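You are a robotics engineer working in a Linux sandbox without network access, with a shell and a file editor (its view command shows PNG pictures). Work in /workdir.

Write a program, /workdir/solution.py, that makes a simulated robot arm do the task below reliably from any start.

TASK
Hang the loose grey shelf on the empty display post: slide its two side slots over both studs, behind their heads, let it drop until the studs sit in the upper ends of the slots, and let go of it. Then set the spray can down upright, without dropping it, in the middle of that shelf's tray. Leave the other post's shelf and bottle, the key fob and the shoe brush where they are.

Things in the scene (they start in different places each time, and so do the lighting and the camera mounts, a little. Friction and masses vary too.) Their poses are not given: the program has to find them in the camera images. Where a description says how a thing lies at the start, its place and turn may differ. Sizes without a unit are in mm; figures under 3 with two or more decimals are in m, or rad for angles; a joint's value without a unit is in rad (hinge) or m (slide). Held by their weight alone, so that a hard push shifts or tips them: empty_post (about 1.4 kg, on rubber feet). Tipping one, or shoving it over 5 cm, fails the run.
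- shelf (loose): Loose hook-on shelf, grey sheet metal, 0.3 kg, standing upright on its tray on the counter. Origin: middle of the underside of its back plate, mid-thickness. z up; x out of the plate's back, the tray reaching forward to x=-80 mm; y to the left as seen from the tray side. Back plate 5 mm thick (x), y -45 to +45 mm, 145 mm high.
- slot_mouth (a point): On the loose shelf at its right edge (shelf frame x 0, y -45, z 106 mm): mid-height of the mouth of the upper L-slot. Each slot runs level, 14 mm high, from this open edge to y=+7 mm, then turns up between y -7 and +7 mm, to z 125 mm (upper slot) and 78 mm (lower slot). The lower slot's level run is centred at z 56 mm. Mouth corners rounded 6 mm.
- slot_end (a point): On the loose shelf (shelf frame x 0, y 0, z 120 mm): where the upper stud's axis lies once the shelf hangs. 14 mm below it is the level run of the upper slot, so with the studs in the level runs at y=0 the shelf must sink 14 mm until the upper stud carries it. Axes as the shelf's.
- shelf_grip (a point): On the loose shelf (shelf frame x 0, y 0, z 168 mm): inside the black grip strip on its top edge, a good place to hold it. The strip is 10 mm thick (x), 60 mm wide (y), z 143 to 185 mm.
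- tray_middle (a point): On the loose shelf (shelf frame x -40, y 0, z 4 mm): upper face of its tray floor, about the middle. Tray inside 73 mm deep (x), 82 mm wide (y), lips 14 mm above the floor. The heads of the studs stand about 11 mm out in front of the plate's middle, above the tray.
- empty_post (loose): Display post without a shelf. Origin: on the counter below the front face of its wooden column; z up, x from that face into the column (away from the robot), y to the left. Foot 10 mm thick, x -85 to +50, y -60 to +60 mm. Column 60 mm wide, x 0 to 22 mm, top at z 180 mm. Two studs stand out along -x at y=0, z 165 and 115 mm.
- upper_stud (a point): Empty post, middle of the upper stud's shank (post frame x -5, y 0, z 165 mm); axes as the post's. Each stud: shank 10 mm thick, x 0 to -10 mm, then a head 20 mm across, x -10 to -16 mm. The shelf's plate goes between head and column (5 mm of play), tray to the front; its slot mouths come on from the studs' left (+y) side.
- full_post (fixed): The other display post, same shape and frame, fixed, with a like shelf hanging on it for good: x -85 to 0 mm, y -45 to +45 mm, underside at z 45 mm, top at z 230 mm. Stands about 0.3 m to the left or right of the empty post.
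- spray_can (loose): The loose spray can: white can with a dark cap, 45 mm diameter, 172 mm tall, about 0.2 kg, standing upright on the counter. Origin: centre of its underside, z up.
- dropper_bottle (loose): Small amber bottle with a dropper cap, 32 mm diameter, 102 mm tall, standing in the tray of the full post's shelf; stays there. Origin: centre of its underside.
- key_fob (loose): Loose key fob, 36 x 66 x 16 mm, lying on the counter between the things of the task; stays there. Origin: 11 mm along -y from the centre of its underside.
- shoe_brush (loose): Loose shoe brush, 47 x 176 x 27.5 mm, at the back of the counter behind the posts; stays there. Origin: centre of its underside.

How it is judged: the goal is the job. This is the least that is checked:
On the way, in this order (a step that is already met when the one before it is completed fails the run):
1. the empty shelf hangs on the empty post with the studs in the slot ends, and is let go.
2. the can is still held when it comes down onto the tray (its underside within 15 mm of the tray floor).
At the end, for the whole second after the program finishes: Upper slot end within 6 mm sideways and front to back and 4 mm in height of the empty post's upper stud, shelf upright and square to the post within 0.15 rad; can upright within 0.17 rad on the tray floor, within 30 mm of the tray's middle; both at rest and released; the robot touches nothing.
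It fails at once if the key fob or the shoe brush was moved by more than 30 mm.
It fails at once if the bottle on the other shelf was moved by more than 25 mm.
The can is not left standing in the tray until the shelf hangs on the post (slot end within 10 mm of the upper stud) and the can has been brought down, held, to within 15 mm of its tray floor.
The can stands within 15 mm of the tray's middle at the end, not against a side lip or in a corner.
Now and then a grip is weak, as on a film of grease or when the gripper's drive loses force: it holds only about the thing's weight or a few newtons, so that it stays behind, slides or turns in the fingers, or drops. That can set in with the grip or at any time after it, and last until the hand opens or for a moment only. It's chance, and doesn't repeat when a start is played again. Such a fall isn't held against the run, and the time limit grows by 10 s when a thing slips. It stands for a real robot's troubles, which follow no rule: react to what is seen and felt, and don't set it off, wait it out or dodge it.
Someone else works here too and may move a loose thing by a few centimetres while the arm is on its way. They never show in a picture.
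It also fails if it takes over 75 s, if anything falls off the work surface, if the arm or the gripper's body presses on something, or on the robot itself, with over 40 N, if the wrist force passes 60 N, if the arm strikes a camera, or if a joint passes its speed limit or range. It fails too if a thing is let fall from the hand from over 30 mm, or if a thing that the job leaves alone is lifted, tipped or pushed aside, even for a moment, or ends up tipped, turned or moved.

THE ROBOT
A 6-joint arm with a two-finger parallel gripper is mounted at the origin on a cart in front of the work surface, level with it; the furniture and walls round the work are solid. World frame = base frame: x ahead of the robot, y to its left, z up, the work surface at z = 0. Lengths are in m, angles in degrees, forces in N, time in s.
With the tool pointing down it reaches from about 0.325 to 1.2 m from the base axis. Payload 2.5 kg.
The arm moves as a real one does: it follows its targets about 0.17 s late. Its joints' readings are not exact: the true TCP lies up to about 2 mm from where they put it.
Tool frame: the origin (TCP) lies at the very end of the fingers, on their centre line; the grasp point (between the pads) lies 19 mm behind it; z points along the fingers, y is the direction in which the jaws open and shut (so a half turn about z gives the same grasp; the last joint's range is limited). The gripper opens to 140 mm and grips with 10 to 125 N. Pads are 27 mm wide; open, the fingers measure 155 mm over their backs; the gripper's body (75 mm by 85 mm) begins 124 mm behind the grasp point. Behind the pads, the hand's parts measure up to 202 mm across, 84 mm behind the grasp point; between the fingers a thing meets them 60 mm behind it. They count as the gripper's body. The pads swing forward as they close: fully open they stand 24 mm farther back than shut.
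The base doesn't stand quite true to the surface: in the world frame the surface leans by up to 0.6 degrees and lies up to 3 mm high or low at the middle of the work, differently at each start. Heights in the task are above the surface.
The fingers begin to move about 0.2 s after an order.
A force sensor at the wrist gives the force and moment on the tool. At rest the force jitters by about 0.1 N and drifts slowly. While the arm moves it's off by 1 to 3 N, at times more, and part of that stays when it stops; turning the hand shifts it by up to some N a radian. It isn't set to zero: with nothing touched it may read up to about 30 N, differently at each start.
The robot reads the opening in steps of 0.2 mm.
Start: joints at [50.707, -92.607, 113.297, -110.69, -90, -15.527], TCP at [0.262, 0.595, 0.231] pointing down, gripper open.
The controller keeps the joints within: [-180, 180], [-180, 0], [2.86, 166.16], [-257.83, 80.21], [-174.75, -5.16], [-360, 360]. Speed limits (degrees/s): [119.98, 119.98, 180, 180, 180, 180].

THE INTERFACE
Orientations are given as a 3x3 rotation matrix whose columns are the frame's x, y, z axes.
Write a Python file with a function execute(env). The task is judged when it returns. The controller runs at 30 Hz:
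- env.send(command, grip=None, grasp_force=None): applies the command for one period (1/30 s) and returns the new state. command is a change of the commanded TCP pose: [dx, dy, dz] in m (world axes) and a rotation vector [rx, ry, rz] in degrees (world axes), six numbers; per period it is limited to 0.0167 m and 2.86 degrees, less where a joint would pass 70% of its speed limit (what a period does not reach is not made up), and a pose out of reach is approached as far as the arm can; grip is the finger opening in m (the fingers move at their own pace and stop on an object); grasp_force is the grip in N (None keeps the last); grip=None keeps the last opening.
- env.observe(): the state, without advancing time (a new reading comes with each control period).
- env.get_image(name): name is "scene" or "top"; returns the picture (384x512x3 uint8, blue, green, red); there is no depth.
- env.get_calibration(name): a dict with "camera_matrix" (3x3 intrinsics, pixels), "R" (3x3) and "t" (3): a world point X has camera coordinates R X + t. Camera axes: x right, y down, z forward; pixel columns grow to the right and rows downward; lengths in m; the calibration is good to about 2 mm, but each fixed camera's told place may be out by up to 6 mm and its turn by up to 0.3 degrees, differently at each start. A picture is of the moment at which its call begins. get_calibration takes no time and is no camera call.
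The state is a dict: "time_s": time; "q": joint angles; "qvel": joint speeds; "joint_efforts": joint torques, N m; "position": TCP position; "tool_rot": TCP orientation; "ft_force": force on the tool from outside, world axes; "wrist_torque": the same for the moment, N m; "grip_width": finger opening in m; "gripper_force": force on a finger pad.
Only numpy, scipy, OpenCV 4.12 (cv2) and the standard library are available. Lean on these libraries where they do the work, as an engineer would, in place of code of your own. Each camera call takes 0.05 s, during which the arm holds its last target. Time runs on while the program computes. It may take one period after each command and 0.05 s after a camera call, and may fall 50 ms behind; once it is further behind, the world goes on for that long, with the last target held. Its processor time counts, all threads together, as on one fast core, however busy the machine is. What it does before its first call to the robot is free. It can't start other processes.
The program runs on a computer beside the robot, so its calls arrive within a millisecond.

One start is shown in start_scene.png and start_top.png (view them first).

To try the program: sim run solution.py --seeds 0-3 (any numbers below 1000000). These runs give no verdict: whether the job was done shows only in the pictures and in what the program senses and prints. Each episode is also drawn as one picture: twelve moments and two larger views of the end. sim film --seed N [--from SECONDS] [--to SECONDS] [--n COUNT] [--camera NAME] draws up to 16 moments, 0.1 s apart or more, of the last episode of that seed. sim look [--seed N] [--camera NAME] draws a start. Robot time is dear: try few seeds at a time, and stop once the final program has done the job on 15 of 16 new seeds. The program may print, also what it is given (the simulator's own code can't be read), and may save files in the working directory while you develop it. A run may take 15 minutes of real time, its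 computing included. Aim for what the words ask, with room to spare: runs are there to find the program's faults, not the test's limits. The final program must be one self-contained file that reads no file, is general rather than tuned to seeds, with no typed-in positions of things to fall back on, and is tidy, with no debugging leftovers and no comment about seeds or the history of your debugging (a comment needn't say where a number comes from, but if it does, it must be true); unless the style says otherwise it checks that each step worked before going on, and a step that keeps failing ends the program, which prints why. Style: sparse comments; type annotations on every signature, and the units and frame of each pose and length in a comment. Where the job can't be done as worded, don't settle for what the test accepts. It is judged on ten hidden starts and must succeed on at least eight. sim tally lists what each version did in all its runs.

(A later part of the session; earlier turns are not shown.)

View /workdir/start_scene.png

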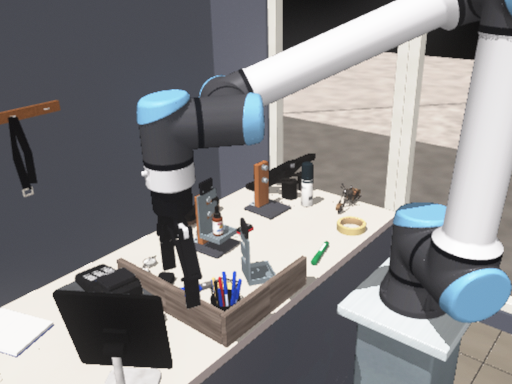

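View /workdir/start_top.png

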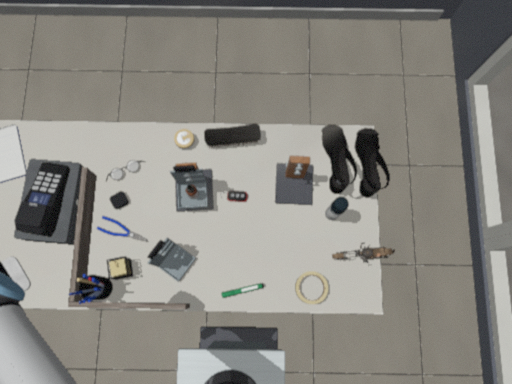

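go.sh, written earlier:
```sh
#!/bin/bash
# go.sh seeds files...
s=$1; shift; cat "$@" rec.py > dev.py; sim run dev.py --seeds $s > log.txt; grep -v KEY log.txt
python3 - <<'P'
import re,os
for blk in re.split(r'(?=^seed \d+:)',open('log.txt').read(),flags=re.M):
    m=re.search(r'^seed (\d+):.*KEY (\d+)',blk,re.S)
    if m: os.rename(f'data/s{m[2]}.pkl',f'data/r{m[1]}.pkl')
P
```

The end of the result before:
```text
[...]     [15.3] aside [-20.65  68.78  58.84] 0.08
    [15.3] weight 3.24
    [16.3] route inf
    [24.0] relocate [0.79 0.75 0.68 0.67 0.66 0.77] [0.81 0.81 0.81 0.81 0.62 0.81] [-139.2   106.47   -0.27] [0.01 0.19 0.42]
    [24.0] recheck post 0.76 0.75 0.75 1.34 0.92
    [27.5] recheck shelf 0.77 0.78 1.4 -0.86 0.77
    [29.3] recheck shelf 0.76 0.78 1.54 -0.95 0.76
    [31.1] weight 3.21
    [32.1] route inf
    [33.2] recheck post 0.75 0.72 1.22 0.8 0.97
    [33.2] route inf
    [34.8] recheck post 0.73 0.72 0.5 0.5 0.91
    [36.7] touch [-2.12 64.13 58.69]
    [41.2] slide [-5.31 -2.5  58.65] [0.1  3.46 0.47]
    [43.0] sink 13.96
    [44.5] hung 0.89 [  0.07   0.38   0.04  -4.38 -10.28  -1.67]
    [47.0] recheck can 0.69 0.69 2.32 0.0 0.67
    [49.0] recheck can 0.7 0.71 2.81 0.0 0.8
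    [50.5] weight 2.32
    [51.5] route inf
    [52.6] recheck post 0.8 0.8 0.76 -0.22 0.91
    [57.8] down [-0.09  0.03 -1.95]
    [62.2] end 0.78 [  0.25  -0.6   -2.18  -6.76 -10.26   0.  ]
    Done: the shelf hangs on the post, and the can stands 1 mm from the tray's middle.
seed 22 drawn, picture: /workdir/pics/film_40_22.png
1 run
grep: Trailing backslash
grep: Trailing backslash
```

```bash
cd /workdir; for s in 20 21; do echo == $s; OMP_NUM_THREADS=1 python3 replay.py $s | grep -v '^  ' | sed -n '/At /,$p'; python3 -c "
import pickle;print(pickle.load(open('data/r$s.pkl','rb'))['st'][-1][2]['time_s'])"; done; sim tally | tail -8
```

```text
== 20
At 34.7 s, the grip gave way.
held 0.66 [0 3] (0.7523850798606873, array([2, 5])) -4.0
aside [-48.75   0.24  46.96] 1.59
weight -0.03
relocate [0.79 0.78 0.77 0.76 0.72 0.77] [0.79 0.78 0.72 0.72 0.77 0.78] [-43.9   -4.35  46.33] [-3.05 -0.96 89.86]
recheck post 0.83 0.83 1.81 -0.54 0.8
recheck can 0.78 0.8 0.63 -0.0 0.8
recheck can 0.76 0.79 1.34 -0.0 0.83
weight 1.75
held 0.72 [ 0 -1] (0.7345824837684631, array([ 0, -7])) 0.0
down [-0.29  0.12 -1.94]
end 0.77 [ -2.14   1.23  -1.87 -16.48  -9.53   0.  ]
Done: the shelf hangs on the post, and the can stands 2 mm from the tray's middle.
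55.7917
== 21
At 17.1 s, the grip gave way.
held 0.74 [-1  1] (0.744869589805603, array([-1,  1])) 0.0
aside [-5.29 10.54 57.18] 0.3
relocate [0.59 0.56 0.55 0.55 0.55 0.5 ] [0.52 0.51 0.49 0.48 0.49 0.44] [ -4.74 -14.27   1.39] [ 8.94 -6.59 -0.39]
Giving up: the shelf is nowhere to be seen upright.
24.0417
version 12, dev.py: 1 runs, on seeds 15; peak wrist force 9 N, highest fall 4 mm, largest shift of a thing to be left alone 0 mm
version 13, dev.py: 1 runs, on seeds 16; peak wrist force 8 N, highest fall 3 mm, largest shift of a thing to be left alone 0 mm
version 14, dev.py: 3 runs, on seeds 17-19; peak wrist force 8 N, highest fall 0 mm, largest shift of a thing to be left alone 0 mm
version 15, dev.py: 1 runs, on seeds 20; peak wrist force 10 N, highest fall 0 mm, largest shift of a thing to be left alone 0 mm
version 16, dev.py: 1 runs, on seeds 20; peak wrist force 10 N, highest fall 8 mm, largest shift of a thing to be left alone 0 mm
version 17, dev.py: 1 runs, on seeds 21; peak wrist force 4 N, highest fall 2 mm, largest shift of a thing to be left alone 0 mm
version 18, dev.py: 1 runs, on seeds 22; peak wrist force 18 N, highest fall 0 mm, largest shift of a thing to be left alone 0 mm
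The program as it stands hasn't run.
```

```bash
cd /workdir; python3 - <<'E'
import pickle,cv2,numpy as np
L=pickle.load(open('data/r21.pkl','rb'));o=[]
for n,s,im in L['im'][-3:]:
    o.append(cv2.resize(im[110:260,150:330],None,fx=3.5,fy=3.5,interpolation=cv2.INTER_CUBIC))
cv2.imwrite('pics/i.png',np.hstack(o))
E
python3 plot.py 21 16 22
```

View /workdir/pics/i.png

View /workdir/pics/p.png

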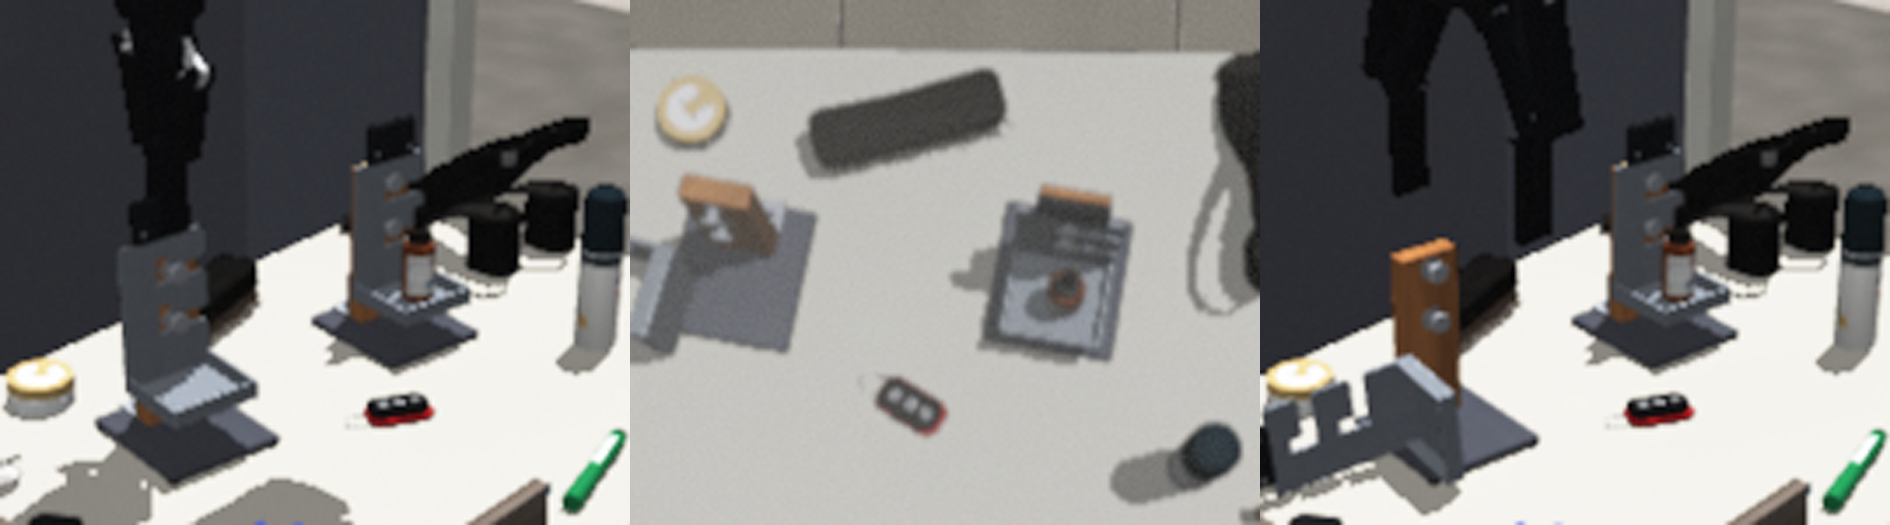

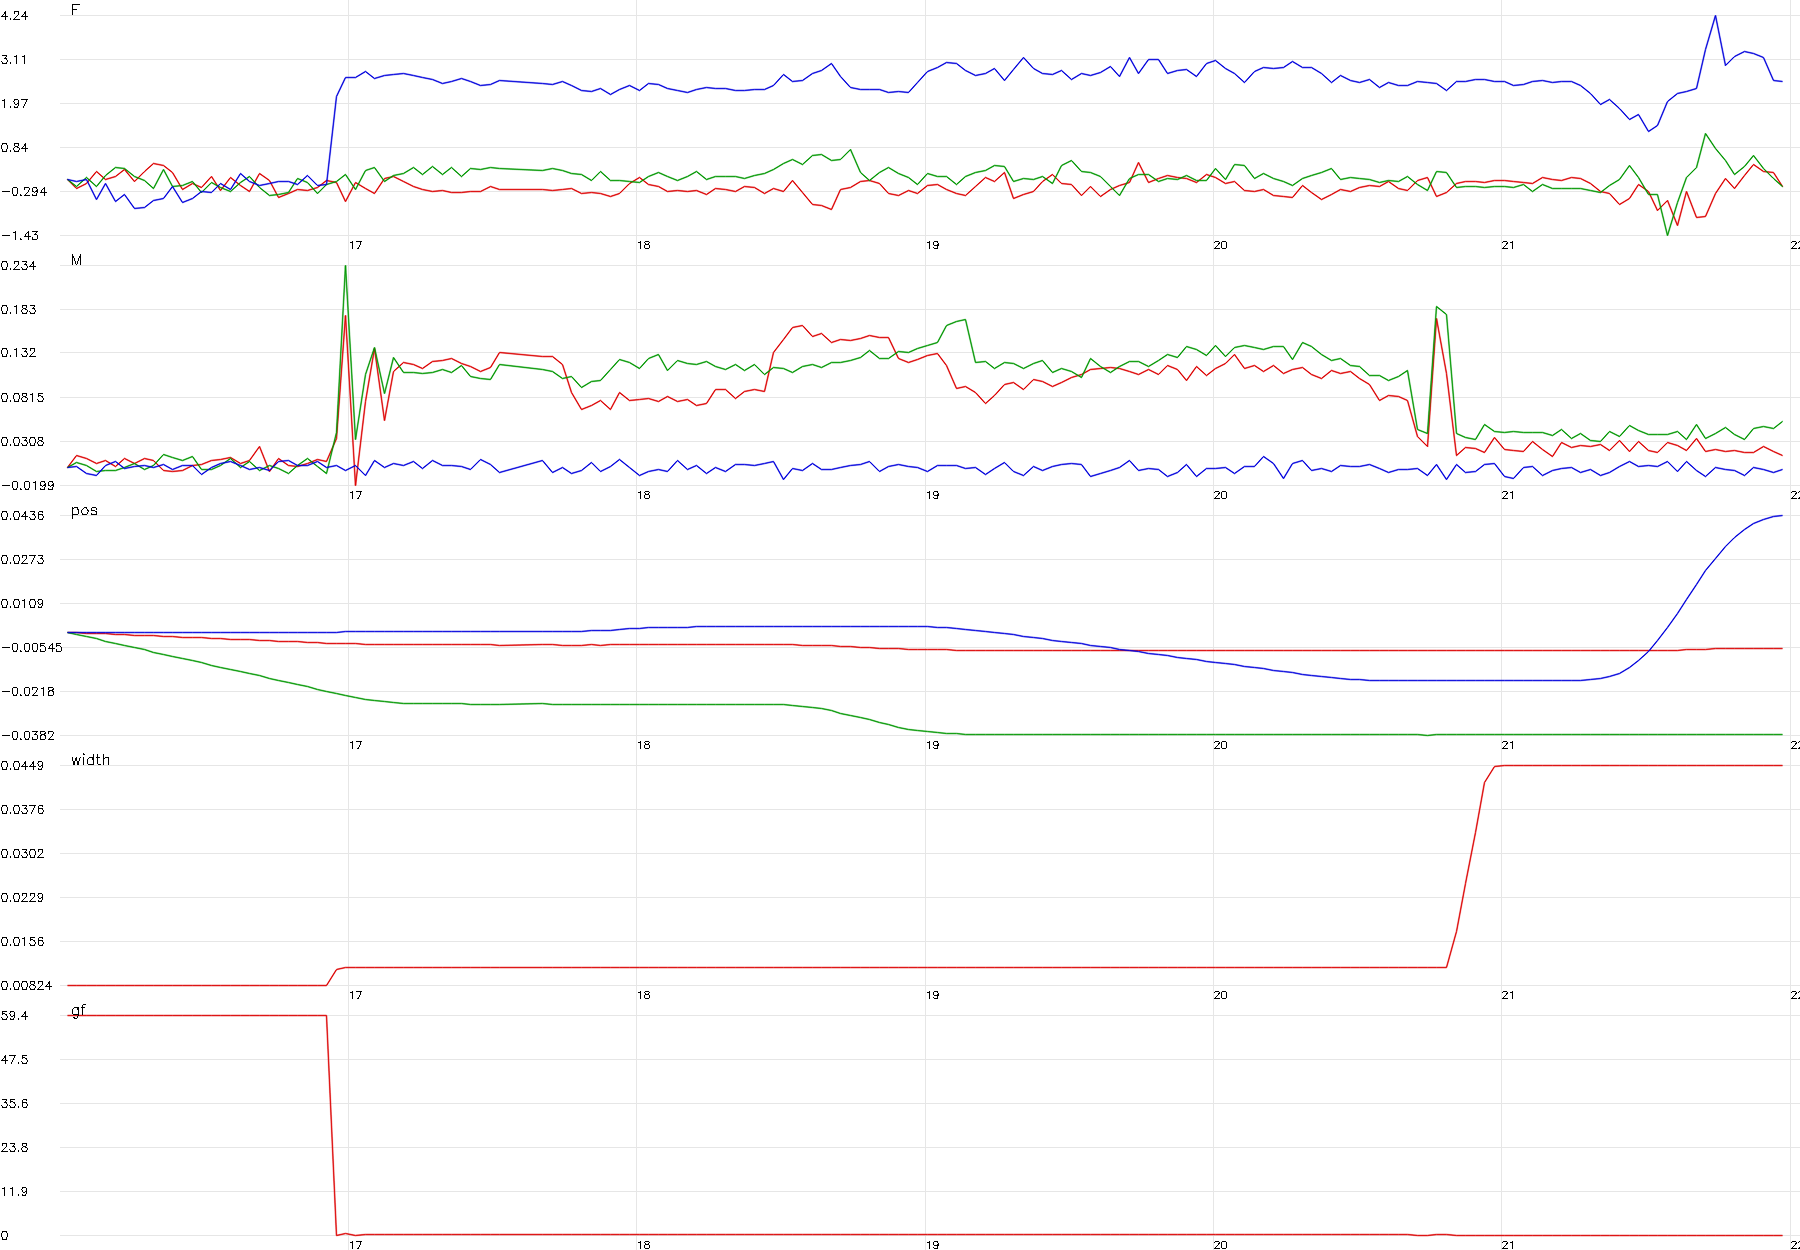

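```bash
cd /workdir; python3 - <<'E'
from ed import edit
edit('p3.py','''            self.level_on_studs()
            if self.shelf_on_post()[1] > 0.002:
                self.put_shelf_at((-0.005, -0.001, SLIDE_HEIGHT), 0.03)
            self.lower(0.02, 0.015)
            return
''','''            return self.finish_on_studs()
''',
'''    def hangs(self''','''    def sink(self) -> None:
        height = self.arm.target[2, 3]
        touch = self.lower(0.021, 0.011)
        dbg('sink', touch is not None and (height - touch[2, 3]) * 1000)
        if touch is None or height - touch[2, 3] < 0.009:
            raise Setback("the studs did not take the shelf at the slots' upper ends")

    def finish_on_studs(self) -> None:
        """A shelf let go part way on swings off: push it on as far as the grip allows, grip anew and finish."""
        arm = self.arm
        if self.shelf_on_post()[1] > 0.003:
            self.level_on_studs()
            self.put_shelf_at((-0.005, 0, SLIDE_HEIGHT), 0.03)
        arm.wait(0.13, grip=SHELF_LOAD.thickness + 0.012)
        arm.close(SHELF_LOAD.thickness)
        with suppress(Setback):
            self.track_held(SHELF_LOAD, self.picture())
        if not self.hangs(self.held_pose(SHELF_LOAD)):
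            self.level_on_studs()
            self.slide_on()
            self.sink()

    def hangs(self''',
'''        height = self.arm.target[2, 3]
        touch = self.lower(0.021, 0.011)
        dbg('sink', touch is not None and (height - touch[2, 3]) * 1000)
        if touch is None or height - touch[2, 3] < 0.009:
            raise Setback("the studs did not take the shelf at the slots' upper ends")
        self.let_go(''','''        self.sink()
        self.let_go(''',
"arm.close(load.thickness - 0.006, load.thickness + 0.004)","arm.close(load.thickness)")
edit('p2.py','''close(self, least: float, most: float) -> None:
        """Grip, expecting a width between least and most (m)."""''','''close(self, thickness: float) -> None:
        """Grip a thing of the given thickness (m)."""''',
'if not least < self.state["grip_width"] < most:','if not -0.006 < self.state["grip_width"] - thickness < 0.004:')
E
INJ="inject('slide_on',1,1.95,9)" ./go.sh 21 p1.py p2.py p3.py | sed -n '1,2p;/INJECT/,$p' | head -32
INJ="inject('slide_on',1,1.6,9)" ./go.sh 23 p1.py p2.py p3.py | sed -n '1,2p;/INJECT/,$p' | head -32
```

```text
seed 21: ran (50.4 s, 0.8 s of it while the program computed)
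  peaks (forces smoothed over 0.04 s; joint_speed as a share of its limit): {'wrist_N': 6.34, 'joint_speed': 0.47}
    INJECT 16.69
    At 17.1 s, the grip gave way.
    [17.5] held 0.74 [-1  1] (0.7439604997634888, array([-1,  1])) 0.0
    [17.5]     0.74 0.81 [-0.06  6.69 -1.22  1.63 -0.02 -0.39] [-2.71  1.46 -0.27] [670.8  162.1    1.62]
    [17.5] aside [-5.27 10.57 57.03] 0.29
    [19.4] held 0.59 [0 0] (0.7735552191734314, array([-9,  5])) -13.0
    [19.4]    slipped 0.82 [-34.52   0.56 224.9 ]
    [22.6] slide [-5.3  -3.34 58.72] [ 0.02  1.38 -0.03]
    [24.4] sink 14.27
    [28.0] relocate [0.69 0.66 0.63 0.63 0.63 0.68] [0.74 0.74 0.74 0.74 0.62 0.74] [-1.75 -1.51 44.48] [-0.64 -1.75  0.15]
    [28.0] recheck post 0.81 0.82 5.4 -0.09 0.91
    [31.6] recheck can 0.84 0.84 1.19 -0.0 0.94
    [33.6] recheck can 0.83 0.83 1.58 -0.0 0.92
    [35.1] weight 2.41
    [36.1] route inf
    [39.9] held 0.82 [ 1 -1] (0.818490207195282, array([ 1, -1])) 0.0
    [39.9]     0.82 0.84 [-0.06 -0.    0.29  0.31  0.47 -0.03] [ 0.05 -0.12  0.06] [670.57 161.36   1.48]
    [39.9] recheck post 0.79 0.81 3.45 0.44 0.91
    [42.0] held 0.74 [ 1 -1] (0.7589595317840576, array([1, 0])) -4.0
    [42.0]     0.74 0.85 [-0.12  0.38  0.36  0.36  0.86  0.02] [-0.13 -0.02 -0.05] [670.55 161.49   1.42]
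    [45.1] down [-0.07 -0.02 -3.73]
    [49.0] end 0.72 [ -0.1   -0.38  -3.15 -23.66 -16.32   0.  ]
    Done: the shelf hangs on the post, and the can stands 0 mm from the tray's middle.
seed 21 drawn, picture: /workdir/pics/film_41_21.png
1 run
seed 23: ran (69.91 s, 1.89 s of it while the program computed)
  peaks (forces smoothed over 0.04 s; joint_speed as a share of its limit): {'wrist_N': 7.83, 'joint_speed': 0.47}; upsets: ['shelf was moved 27 mm at 2.7 s']
    INJECT 19.04
    At 19.4 s, the grip gave way.
    [19.8] held 0.51 [-2  3] (0.7434452176094055, array([-9,  6])) -19.0
    [19.8]    slipped 0.8 [-31.38   1.5  279.93]
    [19.8] aside [-5.   -0.97 55.39] 16.39
    [24.1] relocate [0.78 0.78 0.74 0.73 0.72 0.65] [0.78 0.77 0.74 0.72 0.73 0.58] [-1.13 -9.93 55.55] [-24.97  -1.56   0.11]
    [24.1] recheck post 0.83 0.83 0.57 -0.29 0.95
    [27.1] recheck shelf 0.76 0.77 0.25 -0.55 0.88
    [29.1] recheck shelf 0.73 0.73 0.18 -0.74 0.87
    [29.6]     0.72 0.86 [ 0.   -0.07 -0.37  2.15 -0.14 -0.31] [-0.06  0.   -0.11] [698.48 151.68  -0.01]
    [34.0] slide [-5.41 -2.75 58.58] [ 0.19  3.48 -0.49]
    [35.7] sink 13.41
    [37.3] hung 0.81 [ 0.   -0.46 -0.07  4.85 -9.42 -4.9 ]
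    [39.9] recheck can 0.66 0.69 2.13 0.0 0.67
    [41.9] recheck can 0.74 0.73 1.87 0.0 0.74
    At 42.8 s, the grip gave way.
    [43.2] held 0.71 [0 0] (0.7194356322288513, array([1, 1])) -4.0
    [43.2]     0.71 0.56 [ 0.07 -0.19 -0.31  0.07 -0.56  0.02] [0.07 0.04 0.07] [698.51 151.42  -0.  ]
    [43.2] aside [ -89.16 -317.18    3.34] 0.16
    [43.2] weight 1.35
    [48.4] relocate [0.82 0.82 0.73 0.72 0.69 0.83] [0.78 0.76 0.78 0.7  0.78 0.78] [ -88.22 -317.71   -0.82] [-0.52 -0.14 90.02]
    [48.4] recheck post 0.79 0.78 0.51 -1.14 0.87
    [51.7] recheck can 0.68 0.67 0.52 -0.0 0.69
    [53.7] recheck can 0.75 0.74 0.37 -0.0 0.79
    [55.2] weight 2.39
    [56.2] route inf
    [59.2] held 0.76 [0 0] (0.7570574283599854, array([0, 0])) 0.0
    [59.2]     0.76 0.76 [-0.02  0.46  0.22 -2.7   0.05  0.13] [ 0.03 -0.06  0.08] [698.54 151.48   0.09]
    [59.2] recheck post 0.8 0.79 0.86 -0.72 0.81
    [61.5] held 0.8 [0 0] (0.8030688762664795, array([0, 0])) 0.0
```

```bash
cd /workdir; python3 - <<'E'
from ed import edit
edit('p3.py',"        if self.shelf_on_post()[1] > 0.003:\n","        if self.stud_in(self.held_pose(SHELF_LOAD))[1] < -0.003:\n")
E
cat > build.py <<'E'
import re
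s=''.join(open(f).read() for f in ('p1.py','p2.py','p3.py'))
s=''.join(l for l in s.splitlines(True) if not re.match(r"\s*(dbg\(|on_post = inv)",l))
open('solution.py','w').write(s)
E
python3 build.py; python3 -m pyflakes solution.py; awk 'length>120{print FILENAME": "FNR}' solution.py; wc -l solution.py; sed -n '1,215p' solution.py
```

```bash
cd /workdir; sed -n '/^# -* the job/,$p' solution.py
```

```text
1293 solution.py
"""Hang the loose shelf on the empty display post, then stand the spray can in its tray.

Lengths are in m, angles in rad and forces in N unless a comment says otherwise.
A pose is a 4x4 matrix that takes a thing's own frame to the world (robot base) frame.
"""
from __future__ import annotations

from collections import deque
from contextlib import suppress
from dataclasses import dataclass, field, replace
from functools import partial
from itertools import product, zip_longest
from typing import Any, Callable, Sequence

import cv2
import numpy as np
from numpy.lib.stride_tricks import sliding_window_view
from scipy import ndimage
from scipy.spatial import ConvexHull, KDTree
from scipy.spatial.transform import Rotation

cv2.setNumThreads(1)

Array = np.ndarray
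Params = dict[str, Array]
PoseFn = Callable[[Params], Array]

WORK_AREA = np.array([(0.3, -0.42), (0.85, 0.42)])  # corners (x, y) of the counter that is searched, world frame


class Failure(Exception):
    """A step did not work and cannot be tried again."""


# ---------------------------------------------------------------- geometry

def pose(xyz: Sequence[float] = (0, 0, 0), rotvec: Sequence[float] = (0, 0, 0)) -> Array:
    out = np.eye(4)
    out[:3, :3] = cv2.Rodrigues(np.array(rotvec, float))[0]
    out[:3, 3] = xyz
    return out


def flat_pose(x: float, y: float, yaw: float, z: float = 0.0) -> Array:
    return pose((x, y, z), (0, 0, yaw))


def apply(frame: Array, points: Array | Sequence[float]) -> Array:
    return np.asarray(points) @ frame[:3, :3].T + frame[:3, 3]


def inv(frame: Array) -> Array:
    return np.linalg.inv(frame)


def rotvec_of(frame: Array) -> Array:
    return Rotation.from_matrix(frame[:3, :3]).as_rotvec()


def yaw_of(frame: Array) -> float:
    return float(np.arctan2(frame[1, 0], frame[0, 0]))


def tilt_of(frame: Array) -> float:
    return float(np.arccos(np.clip(frame[2, 2], -1, 1)))


def about(pivot: Sequence[float], rotvec: Sequence[float]) -> Array:
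    return pose(pivot, rotvec) @ inv(pose(pivot))


def wrap(angle: float) -> float:
    return (angle + np.pi) % (2 * np.pi) - np.pi


# ---------------------------------------------------------------- models

NOTHING, BLACK, METAL, WOOD, FOOT, CAP, WHITE = range(7)


class Part:
    """A convex piece of one material; corners in m, in the frame of the thing it belongs to."""

    def __init__(self, corners: Array, material: int) -> None:
        self.corners = corners
        self.material = material
        self.planes = np.unique(ConvexHull(corners).equations.round(7), axis=0)


Model = list[Part]


def box(material: int, x: Sequence[float], y: Sequence[float], z: Sequence[float]) -> Part:
    """Extents in mm."""
    return Part(np.array([(a, b, c) for a in x for b in y for c in z]) / 1000, material)


def rod(material: int, radius: float, span: Sequence[float], centre: Sequence[float] = (0, 0),
        axis: int = 2) -> Part:
    """Cylinder along the given axis; sizes in mm."""
    turn = np.linspace(0, 2 * np.pi, 16, endpoint=False)
    ring = np.c_[np.cos(turn), np.sin(turn)] * radius * 1.01 + centre
    return Part(np.vstack([np.insert(ring, axis, end, axis=1) for end in span]) / 1000, material)


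def corners_of(model: Model) -> Array:
    return np.vstack([part.corners for part in model])


def moved(model: Model, frame: Array) -> Model:
    return [Part(apply(frame, part.corners), part.material) for part in model]


PLATE = (-2.5, 2.5)  # mm, shelf x
SHELF = [
    box(BLACK, (-5, 5), (-30, 30), (143, 185)),
    box(METAL, PLATE, (7, 45), (0, 145)),
    box(METAL, PLATE, (-45, 7), (0, 49)),
    box(METAL, PLATE, (-45, -7), (63, 99)),
    box(METAL, PLATE, (-7, 7), (78, 99)),
    box(METAL, PLATE, (-45, -7), (113, 145)),
    box(METAL, PLATE, (-7, 7), (125, 145)),
    box(METAL, (-80, -2.5), (-45, 45), (0, 18)),
]
POST = [
    box(FOOT, (-85, 50), (-60, 60), (0, 10)),
    box(WOOD, (0, 22), (-30, 30), (10, 180)),
    rod(METAL, 10, (-16, -10), (0, 165), axis=0),
    rod(METAL, 10, (-16, -10), (0, 115), axis=0),
]
CAN = [
    rod(WHITE, 22.5, (0, 99)),
    rod(CAP, 22.4, (99, 106)),
    rod(WHITE, 22, (106, 113)),
    rod(CAP, 21.5, (113, 166)),
    rod(CAP, 17, (166, 172)),
]
# The arm's shoulder, in the base frame turned by the first joint.
SHOULDER = [rod(BLACK, 77, (0, 258), (0, 181), axis=1), rod(BLACK, 110, (0, 225), (0, 181), axis=1)]
HUNG = pose((-0.005, 0, 0.045))  # hanging shelf, post frame
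FULL_POST = POST + moved(SHELF, HUNG)


def pad_setback(opening: float) -> float:
    """How far (m) the fingertips stand behind the TCP at an opening (m)."""
    return 0.024 * (opening / 0.14) ** 2


def hand_model(opening: float) -> Model:
    """Generous outline of the hand in the tool frame; opening in m."""
    half, tip = opening * 500, -1000 * pad_setback(opening)
    return [box(BLACK, (-15, 15), (half - 1, half + 12), (-75, tip)),
            box(BLACK, (-15, 15), (-half - 12, 1 - half), (-75, tip)),
            box(BLACK, (-20, 20), (-half - 40, half + 40), (-150, -70)),
            rod(BLACK, 52, (-450, -140))]


# ---------------------------------------------------------------- pictures

@dataclass
class Camera:
    matrix: Array  # intrinsics, pixels
    frame: Array  # takes world points to the camera frame

    def project(self, points: Array) -> Array:
        pixels = apply(self.frame, points) @ self.matrix.T
        return pixels[..., :2] / pixels[..., 2:]

    def rays(self, pixels: Array) -> tuple[Array, Array]:
        """Eye and ray directions in the world frame, scaled to unit depth."""
        back = inv(self.frame)
        return back[:3, 3], np.c_[pixels, np.ones(len(pixels))] @ inv(self.matrix).T @ back[:3, :3].T

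    def at_height(self, pixel: Sequence[float], z: float) -> Array:
        eye, (ray,) = self.rays(np.array([pixel], float))
        return eye + ray * (z - eye[2]) / ray[2]

    def facing(self, frame: Array) -> Camera:
        """The same camera, taking points in the given frame."""
        return Camera(self.matrix, self.frame @ frame)


def cast(camera: Camera, model: Model, pixels: Array) -> tuple[Array, Array]:
    """Material and depth of what each pixel shows of the model."""
    eye, rays = camera.rays(pixels)
    material = np.full(len(pixels), NOTHING)
    depth = np.full(len(pixels), np.inf)
    for part in model:
        slope = part.planes[:, :3] @ rays.T + 1e-12
        reach = -(part.planes[:, :3] @ eye + part.planes[:, 3])[:, None] / slope
        enter = np.where(slope < 0, reach, 0).max(0)
        hit = (enter < np.where(slope > 0, reach, np.inf).min(0)) & (enter < depth)
        material[hit], depth[hit] = part.material, enter[hit]
    return material, depth


def outline(camera: Camera, model: Model, step: float) -> tuple[Array, Array]:
    """Model points, step pixels apart, on the visible borders of its materials, and their image normals."""
    points, normals, materials = [], [], []
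    for part in model:
        flat = camera.project(part.corners)
        first = cv2.convexHull(flat.astype(np.float32), returnPoints=False).ravel()
        second = np.roll(first, -1)
        sides = flat[second] - flat[first]
        lengths = np.linalg.norm(sides, axis=1) + 1e-9
        ends = np.cumsum(lengths)
        along = np.arange(step / 2, ends[-1], step)
        side = np.searchsorted(ends, along)
        left = ((ends[side] - along) / lengths[side])[:, None]
        points.append(part.corners[first[side]] * left + part.corners[second[side]] * (1 - left))
        normals.append(sides[side, ::-1] * (1, -1) / lengths[side, None])
        materials.append(np.full(len(side), part.material))
    points, normals, materials = map(np.concatenate, (points, normals, materials))
    pixels = camera.project(points)
    shown, depth = cast(camera, model, np.vstack([pixels + d * normals for d in (-0.05, 0.3, 1.2)]))
```

```text
# ---------------------------------------------------------------- the job

JAWS_ALONG_X = np.array([[0, 1, 0, 0], [1, 0, 0, 0], [0, 0, -1, 0], [0, 0, 0, 1.0]])  # tool pointing down
PARK = pose((0.33, 0.45, 0.40)) @ JAWS_ALONG_X  # TCP, world frame: out of both cameras' way
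CAN_SPOT = HUNG @ pose((-0.041, 0, 0.004), (0, -0.015, 0))  # the can in the sagging tray, post frame
ABOVE_TRAY = pose((0, 0, 0.024)) @ CAN_SPOT @ flat_pose(0, 0, np.pi / 2)  # the held can over the lips, post frame
SLIDE_HEIGHT = 0.059  # shelf's underside with the studs in the level runs, post frame
BESIDE = 0.064  # shelf's y with its edge beside the stud heads and before the column, post frame
CARRY_HEIGHT = 0.028  # underside of a carried thing, above the counter
TRAVEL_HEIGHT = 0.265  # TCP or carried underside, above everything on the counter
SLIP_SIGMA = np.array([0.0007, 0.0006, 0.002])  # play of a firmly held thing: shift (y, z) and turn about x
TRIES = 4


@dataclass
class Load:
    """A thing to be gripped from above, with the jaws along its x axis; lengths in m, in its own frame."""
    name: str
    look: Look
    tips: float  # height of the TCP
    top: float
    thickness: float  # between the pads
    weight: float  # N
    centre: Sequence[float]  # of its footprint
    size: Sequence[float]  # half sizes (x, y) of its footprint

    @property
    def pivot(self) -> Sequence[float]:
        return 0, 0, self.tips + 0.019


SHELF_LOAD = Load("shelf", SHELF_LOOK, 0.147, 0.185, 0.010, 2.9, (-0.039, 0, 0), (0.042, 0.045))
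CAN_LOAD = Load("can", CAN_LOOK, 0.120, 0.172, 0.045, 2.0, (0, 0, 0), (0.023, 0.023))


class Job:
    def __init__(self, env: Any) -> None:
        self.env = env
        self.arm = Arm(env)
        cameras = {}
        for name in ("top", "scene"):
            told = env.get_calibration(name)
            frame = pose(told["t"])
            frame[:3, :3] = told["R"]
            cameras[name] = Camera(np.array(told["camera_matrix"]), frame)
        self.world = World(cameras)
        self.things: dict[str, Thing] = {}
        self.clutter = np.empty((0, 2))  # world points (x, y) at which the counter is not bare
        self.grasp = np.eye(4)  # intended pose of the held thing, tool frame
        self.seen_from: Array | None = None  # TCP pose at the last look at the held thing; None if nothing is held
        self.empty_reading = 0.0  # upward wrist force before the last grip
        self.can_set_down = False

    def at(self, name: str) -> Array:
        return self.world.at(self.things[name])

    def obstacles(self, name: str, height: float) -> Array:
        """World points (x, y) round the other things, where they reach above a height."""
        return np.vstack([ground_plan(thing.model, self.at(key), height)
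                          for key, thing in self.things.items() if key != name])

    # ------------------------------------------------------------ seeing

    def picture(self, camera: str = "scene") -> Picture:
        return Picture(camera, self.env.get_image(camera), self.world.camera(camera))

    def view(self, picture: Picture, name: str | None = None) -> View:
        """The picture, with the hand and whatever stands before the named thing masked."""
        camera = self.world.camera(picture.name)
        hidden = np.zeros(picture.colour.shape[:2], np.uint8)
        if picture.name == "scene":
            silhouette(camera.facing(self.arm.tcp()), hand_model(self.arm.state["grip_width"]), hidden)
            silhouette(camera.facing(flat_pose(0, 0, np.radians(self.arm.state["q"][0]))), SHOULDER, hidden)
            eye = inv(camera.frame)[:2, 3]
            # A post counts as being behind whatever is on it.
            distance = {key: np.linalg.norm(self.at(key)[:2, 3] - eye) + 0.08 * ("post" in key) for key in self.things}
            for key, thing in self.things.items():
                if name and distance[key] < distance[name]:
                    silhouette(camera.facing(self.at(key)), thing.model, hidden)
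        return View(picture, camera, hidden)

    def survey(self) -> None:
        """Find everything from above, then tie the two cameras together."""
        world, top, scene = self.world, self.view(self.picture("top")), self.picture()
        sightings, taken = [], []
        for name, look in (("post", POST_LOOK), ("full post", FULL_POST_LOOK),
                           ("shelf", SHELF_LOOK), ("can", CAN_LOOK)):
            score, found = top.search(look, taken)
            if score < GOOD_MATCH:
                raise Setback(f"the {name} is not to be seen")
            self.things[name] = world.add_standing(look.model, found)
            sightings += world.fit(self.things[name], [top])
            if "post" in name:
                taken.append(apply(found, (-0.02, 0, 0)))
        for name, thing in self.things.items():
            view = self.view(scene, name)
            score, shift = view.match(thing.model, self.at(name), 8)
            if score > GOOD_MATCH:
                sightings.append(Sighting(thing, view))
                world.measure(sightings[-1], 2.5, shift)
        world.absorb(sightings)
        self.map_clutter(top.picture)

    def map_clutter(self, top: Picture) -> None:
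        camera, (low, high) = self.world.camera("top"), WORK_AREA
        to_move = np.zeros(top.colour.shape[:2], np.uint8)
        for name in ("shelf", "can"):
            silhouette(camera.facing(self.at(name)), self.things[name].model, to_move)
        smooth = cv2.blur(top.colour, (2, 2))
        busy = ((smooth.mean(2) < 0.45) | (np.ptp(smooth, axis=2) > 0.12)) & (to_move == 0)
        grid = np.mgrid[low[0]:high[0]:0.005, low[1]:high[1]:0.005, 0:1].reshape(3, -1).T
        self.clutter = grid[ndimage.map_coordinates(busy, camera.project(grid).T[::-1], order=0), :2]

    def recheck(self, picture: Picture, name: str) -> bool:
        """Follow a standing thing in the scene picture; true if it has moved."""
        world, model, view = self.world, self.things[name].model, self.view(picture, name)
        before = self.at(name)
        yaws = (0,) if model is CAN else np.radians((0, -8, 8, -16, 16, -24, 24, -32, 32))
        _, found = view.best_match(model, [before @ flat_pose(0, 0, yaw) for yaw in yaws], 20,
                                   world.at(world.counter)[:3, 2])
        thing = world.add_standing(model, found)
        sightings = world.fit(thing, [view])
        score, score_before = (view.match(model, where, 0)[0] for where in (world.at(thing), before))
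        change = inv(before) @ world.at(thing)
        distance = np.linalg.norm(change[:3, 3])
        if max(score, score_before) < 0.45 and sightings[0].support < 0.6:
            raise Setback(f"the {name} is not where it was")
        if score < score_before + 0.01 or (distance < 0.008 and abs(yaw_of(change)) < 0.07):
            return False
        print(f"The {name} has moved by {distance * 1000:.0f} mm.")
        self.things[name] = thing
        world.sightings += sightings
        return True

    def follow_hand(self, load: Load) -> Link:
        """Give the load a new pose in the fingers; the link says how far it has slipped (y, z, turn about x)."""
        world, last, tcp = self.world, self.things[load.name], self.arm.tcp()
        carried = np.eye(4) if self.seen_from is None else tcp @ inv(self.seen_from)
        held = world.add(load.look.model, None, tcp @ self.grasp, (0.0005, 0.02, 0.02, 0.2, 0.004, 0.004), load.pivot)

        def slip(values: Params) -> Array:
            step = inv(pose(load.pivot)) @ inv(held.where(values)) @ carried @ last.where(values) @ pose(load.pivot)
            return np.r_[step[1:3, 3], -step[1, 2]] / SLIP_SIGMA

        world.values[held.keys[0]][1:4] = slip(world.values) * SLIP_SIGMA
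        self.things[load.name], self.seen_from = held, tcp
        return Link((*held.keys, *last.keys), slip, 2.0)

    def track_held(self, load: Load, picture: Picture, just_gripped: bool = False) -> None:
        """See how the load sits in the fingers; as the arm knows where those are, this refines the cameras."""
        world, model, link = self.world, load.look.model, self.follow_hand(load)
        held, view = self.things[load.name], self.view(picture, load.name)
        key, expected = held.keys[0], self.at(load.name)
        score, shift = view.match(model, expected, 3)

        def slipped() -> bool:
            return bool((abs(link.error(world.values)) * SLIP_SIGMA > (0.008, 0.007, 0.04)).any())

        if not just_gripped:
            rolls = np.radians((0, -4, 4, -8, 8, -13, 13, -19, 19, -26, 26, -34, 34))
            others = [view.match(model, expected @ about(load.pivot, (roll, 0, 0)), 14) for roll in rolls]
            best = int(np.argmax([other for other, _ in others]))
            if others[best][0] > max(score + 0.07, GOOD_MATCH):
                unslipped = world.values[key].copy()
                world.values[key][3] += rolls[best]
                (sighting,) = world.fit(held, [view], [others[best][1]])
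                if slipped() and sighting.support > 0.6:
                    raise Setback(f"the {load.name} has moved in the fingers")
                world.values[key] = unslipped
        world.links.append(link)
        sighting = Sighting(held, view)
        world.measure(sighting, 2.5, shift)
        if score > 0.5:
            world.absorb([sighting])
        if not just_gripped and (score < 0.4 or slipped()):
            raise Setback(f"the {load.name} is not seen where it was in the fingers")

    def in_hand(self, load: Load) -> Array:
        """TCP pose in the held thing's frame."""
        return inv(self.at(load.name)) @ self.seen_from

    def held_pose(self, load: Load, tcp: Array | None = None) -> Array:
        return (self.arm.tcp() if tcp is None else tcp) @ inv(self.in_hand(load))

    def views_from_park(self) -> list[View]:
        self.travel(PARK @ self.arm.twin(PARK), 0.1)
        self.arm.settle()
        return [self.view(self.picture(camera)) for camera in ("top", "scene")]

    def relocate(self, load: Load, last: Array) -> None:
        """Find a load that was let go near a pose; it may lean on something or hang askew."""
        world, model = self.world, load.look.model
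        top, scene = views = self.views_from_park()
        base = flat_pose(last[0, 3], last[1, 3], yaw_of(last), 0.02)
        turns = product((0,) if model is CAN else (-12, 0, 12), (-27, -18, -9, 0, 9, 18, 27), (-9, 0, 9))
        guesses = [base @ flat_pose(0, 0, yaw) @ about((0, 0, 0.08), (roll, pitch, 0))
                   for yaw, roll, pitch in np.radians(list(turns))]
        candidates = sorted((top.best_match(model, [guess], 18) for guess in guesses), key=lambda item: -item[0])[:5]
        candidates.append(top.search(load.look, [apply(self.at("full post"), (-0.02, 0, 0))]))
        fits = []
        for _, guess in candidates:
            thing = world.add(model, None, guess, (0.03, 0.03, 0.03, 0.15, 0.15, 0 if model is CAN else 0.15))
            world.fit(thing, views, [(0, 0), scene.match(model, guess, 14)[1]])
            sightings = world.fit(thing, views)
            fits.append((np.mean([view.match(model, world.at(thing), 0)[0] for view in views]), thing, sightings))
        score, thing, sightings = max(fits, key=lambda item: item[0])
        if score < GOOD_MATCH:
            raise Failure(f"the {load.name} is nowhere to be seen upright")
        self.things[load.name] = thing
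        world.sightings += sightings
        self.recheck(scene.picture, "post")

    # ------------------------------------------------------------ handling

    def travel(self, goal: Array, opening: float) -> None:
        """Take the empty hand over everything to a TCP pose."""
        arm = self.arm
        if arm.target[2, 3] < TRAVEL_HEIGHT - 0.04:
            arm.shift((0, 0, TRAVEL_HEIGHT - 0.02 - arm.target[2, 3]), 0.25)
        straight, start = line(arm.target, goal), arm.target[2, 3]
        above = max(goal[2, 3], TRAVEL_HEIGHT - 0.02)

        def path(u: float) -> Array:
            out = straight(min(1.0, u / 0.85))
            out[2, 3] = np.interp(u, (0, 0.1, 0.8, 1), (start, max(start, TRAVEL_HEIGHT), above + 0.01, goal[2, 3]))
            return out

        arm.follow(path, 0.4, opening)

    def grip_pose(self, load: Load) -> Array:
        """The load's pose; the can's is spun so that the fingers will pass beside the shelf's plate."""
        where = self.at(load.name)
        spin = yaw_of(self.at("post")) + np.pi / 2 - yaw_of(where) if load is CAN_LOAD else 0.0
        return where @ flat_pose(0, 0, spin)

    def opening_for(self, load: Load) -> float:
        """As wide as the neighbours allow, in case the load is moved while the hand comes down."""
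        where = self.grip_pose(load)
        points = self.obstacles(load.name, apply(where, (0, 0, load.tips))[2] - 0.01)
        local = abs(apply(inv(where), np.c_[points, np.full(len(points), where[2, 3] + load.tips)]))
        room = local[local[:, 1] < 0.028, 0].min(initial=1.0)
        return float(np.clip(2 * (room - 0.03), load.thickness + 0.025, 0.11))

    def pick(self, load: Load) -> None:
        """Bring the fingers down round the load, following it if it is moved, and grip it."""
        arm, opening = self.arm, self.opening_for(load)
        flip = arm.twin(self.grip_pose(load) @ JAWS_ALONG_X)

        def tcp_at(height: float) -> Array:
            return self.grip_pose(load) @ pose((0, 0, height)) @ JAWS_ALONG_X @ flip

        hover = load.top + 0.011 - pad_setback(opening)
        self.travel(tcp_at(hover + 0.01), opening)
        for _ in range(TRIES):
            arm.move(tcp_at(hover), 0.1)
            arm.wait(0.3)
            if self.recheck(self.picture(), load.name):
                continue
            arm.tare()
            blocked = arm.feel(arm.target[:3, 2] * 0.019, 0.025, lambda: arm.push(1)[2] > 3.0, rebound=0.005)
            if blocked is None:
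                arm.move(tcp_at(load.tips), 0.08, limit=6.0)
            arm.settle()
            lifted = tcp_at(hover)
            if not self.recheck(self.picture(), load.name) and blocked is None:
                break
            arm.move(lifted, 0.15)
        else:
            raise Setback(f"the fingers do not get round the {load.name}")
        self.empty_reading = arm.mean_wrench()[2]
        self.grasp = inv(tcp_at(load.tips)) @ self.grip_pose(load)
        arm.close(load.thickness)
        if load is SHELF_LOAD:
            self.track_held(load, self.picture(), just_gripped=True)
        else:  # The arm's shoulder may hide the can here.
            self.world.links.append(self.follow_hand(load))

    def hangs_free(self, load: Load) -> bool:
        """Whether the resting hand alone bears the load: it feels the weight, and a short dip meets nothing."""
        arm, start = self.arm, self.arm.target
        if self.empty_reading - arm.mean_wrench()[2] < 0.3 * load.weight or self.lower(0.004, 0.015) is not None:
            return False
        arm.move(start, 0.05)
        arm.wait(0.2)
        return True

    def put(self, load: Load, where: Array, speed: float, limit: float = 8.0) -> None:
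        self.arm.move(where @ self.in_hand(load), speed, limit)

    def upright(self, load: Load, height: float) -> Array:
        """The held load's pose made upright where it is, with its underside at least at a height."""
        where = self.held_pose(load, self.arm.target)
        return flat_pose(where[0, 3], where[1, 3], yaw_of(where), max(where[2, 3], height))

    def lift(self, load: Load) -> None:
        self.put(load, pose((0, 0, CARRY_HEIGHT)) @ self.upright(load, -1.0), 0.1, limit=20.0)
        self.arm.settle()
        if not self.hangs_free(load):
            raise Setback(f"the {load.name} stayed behind")

    def carry(self, load: Load, goal: Array, short: float = 0.0) -> None:
        """Carry the load low round the other things to a pose, or to short (m) before it."""
        arm, to_tcp = self.arm, inv(pose(load.centre)) @ self.in_hand(load)
        end = goal @ pose(load.centre)
        for lightening in (1.0, 1.3, np.inf):
            start = arm.target @ inv(to_tcp)
            clearance, path = route(start, end, load.size, self.obstacles(load.name, 0.02))
            if clearance < 0.008:
                for stop in (start, end):
                    arm.move(pose((0, 0, TRAVEL_HEIGHT - stop[2, 3])) @ stop @ to_tcp, 0.25)
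                arm.move(end @ to_tcp, 0.12, limit=8.0)
                arrived = True
            else:
                until = max([0.0] + [u for u in np.linspace(0, 1, 41)
                                     if np.linalg.norm((path(u) - end)[:2, 3]) >= short - 1e-6])
                arrived = arm.follow(lambda u: path(u * until) @ to_tcp, 0.15, None, 8.0, lightening)
            arm.settle()
            if arrived:
                return
            if not self.hangs_free(load):
                raise Setback(f"the {load.name} has slid down in the fingers")

    def bring(self, load: Load, place: Array, stops: Sequence[float]) -> None:
        """Carry the load to a pose in the post frame, looking at both of them at each stop (m) short of it."""
        for short in (*stops, *[0.0] * TRIES):
            self.carry(load, self.at("post") @ place, short)
            picture = self.picture()
            self.track_held(load, picture)
            if not self.recheck(picture, "post") and not short:
                return
        raise Setback("the post keeps moving")

    def lower(self, depth: float, speed: float) -> Array | None:
        """Lower the load until something bears it; gives the TCP pose at which that happened."""
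        self.arm.tare()
        return self.arm.feel(np.array((0, 0, -depth)), speed, lambda: self.arm.push()[2] > 1.6)

    def let_go(self, load: Load) -> None:
        arm = self.arm
        arm.wait(0.15)
        arm.open(max(load.thickness + 0.035, arm.state["grip_width"]))
        self.seen_from = None
        arm.shift(arm.target[:3, 2] * (load.tips - load.top - 0.025), 0.2)
        arm.wait(0.2)

    def bare_spot(self, load: Load, near: Array) -> Array:
        """The nearest upright pose at carrying height with bare counter under the load."""
        taken = KDTree(np.vstack([self.clutter, self.obstacles(load.name, -1.0)]))
        centre = apply(near, load.centre)[:2]
        spots = centre + np.mgrid[-0.3:0.3:0.01, -0.3:0.3:0.01].reshape(2, -1).T
        spots = spots[((spots > WORK_AREA[0] + 0.11) & (spots < WORK_AREA[1] - 0.15)).all(1)]
        crowding = np.maximum(np.hypot(*load.size) + 0.015 - taken.query(spots)[0], 0)
        x, y = spots[np.argmin(np.linalg.norm(spots - centre, axis=1) + 30 * crowding)]
        return flat_pose(x, y, yaw_of(near), CARRY_HEIGHT) @ inv(pose(load.centre))

    def set_aside(self, load: Load) -> None:
        """Stand a badly held load upright, on whatever bears it or else on bare counter."""
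        with suppress(Setback):
            self.track_held(load, self.picture())
        if load is SHELF_LOAD and self.on_studs(self.held_pose(load)):
            return self.finish_on_studs()
        free = self.hangs_free(load)
        if tilt_of(self.held_pose(load)) > 0.07:
            self.put(load, self.upright(load, 0.0), 0.08, limit=15.0)
            self.arm.settle()
        if free and load is CAN_LOAD and self.over_tray(self.held_pose(load)):
            self.put(load, self.at("post") @ ABOVE_TRAY, 0.05)
            self.arm.settle()
            self.lower(0.04, 0.015)
        elif free:
            self.carry(load, self.bare_spot(load, self.upright(load, 0.0)))
            self.lower(CARRY_HEIGHT + 0.015, 0.018)

    def recover(self, load: Load) -> None:
        """Get the hand free of the load and find it again."""
        arm = self.arm
        arm.held_width = None
        with suppress(Setback):
            arm.settle()
            if self.seen_from is not None and arm.state["grip_width"] > load.thickness - 0.006:
                self.set_aside(load)
        last = self.at(load.name) if self.seen_from is None else self.held_pose(load)
        if self.seen_from is not None or arm.target[2, 3] < TRAVEL_HEIGHT:
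            self.let_go(load)
        self.relocate(load, last)

    # ------------------------------------------------------------ the shelf

    def shelf_on_post(self, tcp: Array | None = None) -> Array:
        """Position of the held shelf in the post frame."""
        return (inv(self.at("post")) @ self.held_pose(SHELF_LOAD, tcp))[:3, 3]

    def put_shelf_at(self, position: Sequence[float], speed: float) -> None:
        """Position in the post frame."""
        self.put(SHELF_LOAD, self.at("post") @ pose(position), speed)

    def stud_in(self, shelf: Array) -> Array:
        """The upper stud's position in the frame of a shelf at this pose."""
        return apply(inv(shelf) @ self.at("post"), (-0.005, 0, 0.165))

    def on_studs(self, shelf: Array) -> bool:
        x, y, z = self.stud_in(shelf)
        return bool(abs(x) < 0.009 and -0.048 < y < 0.012 and 0.092 < z < 0.13)

    def level_on_studs(self) -> None:
        """Turn the held shelf upright about the upper stud, with the studs in the level runs."""
        y = -self.stud_in(self.held_pose(SHELF_LOAD))[1]
        self.put(SHELF_LOAD, self.at("post") @ pose((-0.005, max(y, 0.0), SLIDE_HEIGHT)), 0.02, limit=20.0)
        self.arm.settle()

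    def touch_column(self) -> None:
        """Find the column's face with the shelf's plate."""
        arm, post, axes = self.arm, self.things["post"], self.at("post")[:3, :3]
        self.put_shelf_at((-0.010, BESIDE, SLIDE_HEIGHT), 0.05)
        arm.settle()
        arm.tare()
        touch = arm.feel(axes @ (0.016, 0, 0), 0.01, lambda: arm.push(1) @ axes[:, 0] < -0.8, rebound=0.0025)
        if touch is None:
            raise Setback("the shelf did not meet the column")
        arm.wait(0.3)
        self.track_held(SHELF_LOAD, self.picture())
        held, back = self.things["shelf"], touch @ inv(self.seen_from)

        def gap(values: Params) -> Array:
            return apply(inv(post.where(values)) @ back @ held.where(values), (0.0025, -0.04, 0.09))[:1] / 0.0004

        self.world.links.append(Link((*held.keys, *post.keys), gap, np.inf))
        self.world.solve_all()
        self.put_shelf_at((-0.005, BESIDE - 0.002, SLIDE_HEIGHT), 0.05)
        arm.wait(0.3)

    def slide_on(self) -> None:
        """Slide the slots over the studs until these meet the far wall, giving way where they rub."""
        arm, axes = self.arm, self.at("post")[:3, :3]
        arm.tare()

        def blocked() -> bool:
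            return bool((abs(arm.push() @ axes) > (2.0, 1.2, 4.5)).any())

        def slide_to(y: float, speed: float) -> Array | None:
            distance = self.shelf_on_post(arm.target)[1] - y
            return arm.feel(axes[:, 1] * -distance, speed, blocked, 0.0022) if distance > 0.001 else None

        for _ in range(8):
            touch = slide_to(0.005, 0.025)
            if touch is None:
                touch = slide_to(-0.012, 0.009)
            if touch is None:
                raise Setback("the studs did not meet the ends of the level runs")
            force = arm.push() @ axes
            arm.wait(0.3)
            if self.shelf_on_post(touch)[1] < 0.004 and force[1] > 0.8:
                return
            give = force * (1, 0, 1)
            arm.shift(axes @ (0.0012 * give / (np.linalg.norm(give) + 1e-9)), 0.02)
            arm.wait(0.2)
        raise Setback("the shelf jams on the studs")

    def sink(self) -> None:
        height = self.arm.target[2, 3]
        touch = self.lower(0.021, 0.011)
        if touch is None or height - touch[2, 3] < 0.009:
            raise Setback("the studs did not take the shelf at the slots' upper ends")

    def finish_on_studs(self) -> None:
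        """A shelf let go part way on swings off: push it on as far as the grip allows, grip anew and finish."""
        arm = self.arm
        if self.stud_in(self.held_pose(SHELF_LOAD))[1] < -0.003:
            self.level_on_studs()
            self.put_shelf_at((-0.005, 0, SLIDE_HEIGHT), 0.03)
        arm.wait(0.13, grip=SHELF_LOAD.thickness + 0.012)
        arm.close(SHELF_LOAD.thickness)
        with suppress(Setback):
            self.track_held(SHELF_LOAD, self.picture())
        if not self.hangs(self.held_pose(SHELF_LOAD)):
            self.level_on_studs()
            self.slide_on()
            self.sink()

    def hangs(self, shelf: Array) -> bool:
        return bool((abs(self.stud_in(shelf) - (0, 0, 0.12)) < (0.006, 0.005, 0.0035)).all()
                    and np.linalg.norm(rotvec_of(inv(self.at("post")) @ shelf)) < 0.1)

    def confirm_hung(self) -> None:
        world, view = self.world, self.view(self.picture())
        shelf = world.add(SHELF, self.things["post"], HUNG, (0.001, 0.005, 0.01, 0.03, 0.02, 0.02), (0, 0, 0.12))
        (sighting,) = world.fit(shelf, [view], [view.match(SHELF, world.at(shelf), 6)[1]])
        self.things["shelf"] = shelf
        if sighting.support < 0.5 or not self.hangs(world.at(shelf)):
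            raise Setback("the shelf is not seen hanging in its place")

    def hang_shelf(self) -> None:
        if self.hangs(self.at("shelf")):
            return
        self.pick(SHELF_LOAD)
        if self.on_studs(self.held_pose(SHELF_LOAD)):
            self.level_on_studs()
        else:
            x, y, z = self.shelf_on_post()
            if x > -0.03 and abs(y) < BESIDE:
                self.arm.shift(self.at("post")[:3, :3] @ (0, BESIDE + 0.01 - y, 0.003), 0.05)
            self.lift(SHELF_LOAD)
            self.bring(SHELF_LOAD, pose((-0.02, BESIDE + 0.005, SLIDE_HEIGHT)), (0.07,))
            self.touch_column()
        self.slide_on()
        self.sink()
        self.let_go(SHELF_LOAD)
        self.confirm_hung()

    # ------------------------------------------------------------ the can

    def over_tray(self, can: Array) -> bool:
        x, y, z = (inv(self.at("post")) @ can)[:3, 3]
        return bool(-0.11 < x < 0 and abs(y) < 0.065 and z > 0.03)

    def stands_in_tray(self, can: Array) -> bool:
        offset = inv(self.at("post") @ CAN_SPOT) @ can
        return bool(np.hypot(*offset[:2, 3]) < 0.011 and abs(offset[2, 3]) < 0.007 and tilt_of(offset) < 0.1)

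    def confirm_can(self) -> None:
        world, views = self.world, self.views_from_park()
        can = world.add(CAN, self.things["post"], CAN_SPOT, (0.01, 0.01, 0.002, 0.02, 0.02, 0))
        world.fit(can, views, [view.match(CAN, world.at(can), 6)[1] for view in views])
        self.things["can"] = can
        score = np.mean([view.match(CAN, world.at(can), 0)[0] for view in views])
        if score < GOOD_MATCH or not self.stands_in_tray(world.at(can)):
            raise Setback("the can is not seen standing in the tray's middle")

    def place_can(self) -> None:
        if self.can_set_down and self.stands_in_tray(self.at("can")):
            return
        self.can_set_down = False
        self.pick(CAN_LOAD)
        on_tray = self.over_tray(self.held_pose(CAN_LOAD))
        self.lift(CAN_LOAD)
        if not on_tray:
            self.bring(CAN_LOAD, flat_pose(-0.135, 0, np.pi / 2, CARRY_HEIGHT), ())
            self.put(CAN_LOAD, self.at("post") @ flat_pose(-0.12, 0, np.pi / 2, 0.078), 0.15)
        self.put(CAN_LOAD, self.at("post") @ pose((0, 0, 0.003)) @ ABOVE_TRAY, 0.12)
        self.arm.settle()
        self.track_held(CAN_LOAD, self.picture())
        self.put(CAN_LOAD, self.at("post") @ ABOVE_TRAY, 0.05)
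        self.arm.wait(0.3)
        touch = self.lower(0.034, 0.013)
        if touch is None or not self.stands_in_tray(self.held_pose(CAN_LOAD, touch)):
            raise Setback("the can did not come down on the tray's floor")
        self.can_set_down = True
        self.let_go(CAN_LOAD)
        self.confirm_can()

    # ------------------------------------------------------------ all of it

    def persist(self, step: Callable[[], None], load: Load | None = None) -> None:
        reason = None
        for _ in range(TRIES):
            try:
                if reason and load:
                    self.recover(load)
                return step()
            except Setback as setback:
                reason = setback
                print(f"At {self.arm.state['time_s']:.1f} s, {reason}.")
        raise Failure(f"after {TRIES} tries, {reason}")

    def run(self) -> None:
        self.persist(self.survey)
        self.persist(self.hang_shelf, SHELF_LOAD)
        del self.things["shelf"]
        self.things["post"] = replace(self.things["post"], model=FULL_POST)
        self.persist(self.place_can, CAN_LOAD)
        off = np.hypot(*(inv(self.at("post") @ CAN_SPOT) @ self.at("can"))[:2, 3])
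        print(f"Done: the shelf hangs on the post, and the can stands {off * 1000:.0f} mm from the tray's middle.")


def execute(env: Any) -> None:
    try:
        Job(env).run()
    except Failure as failure:
        print(f"Giving up: {failure}.")
```

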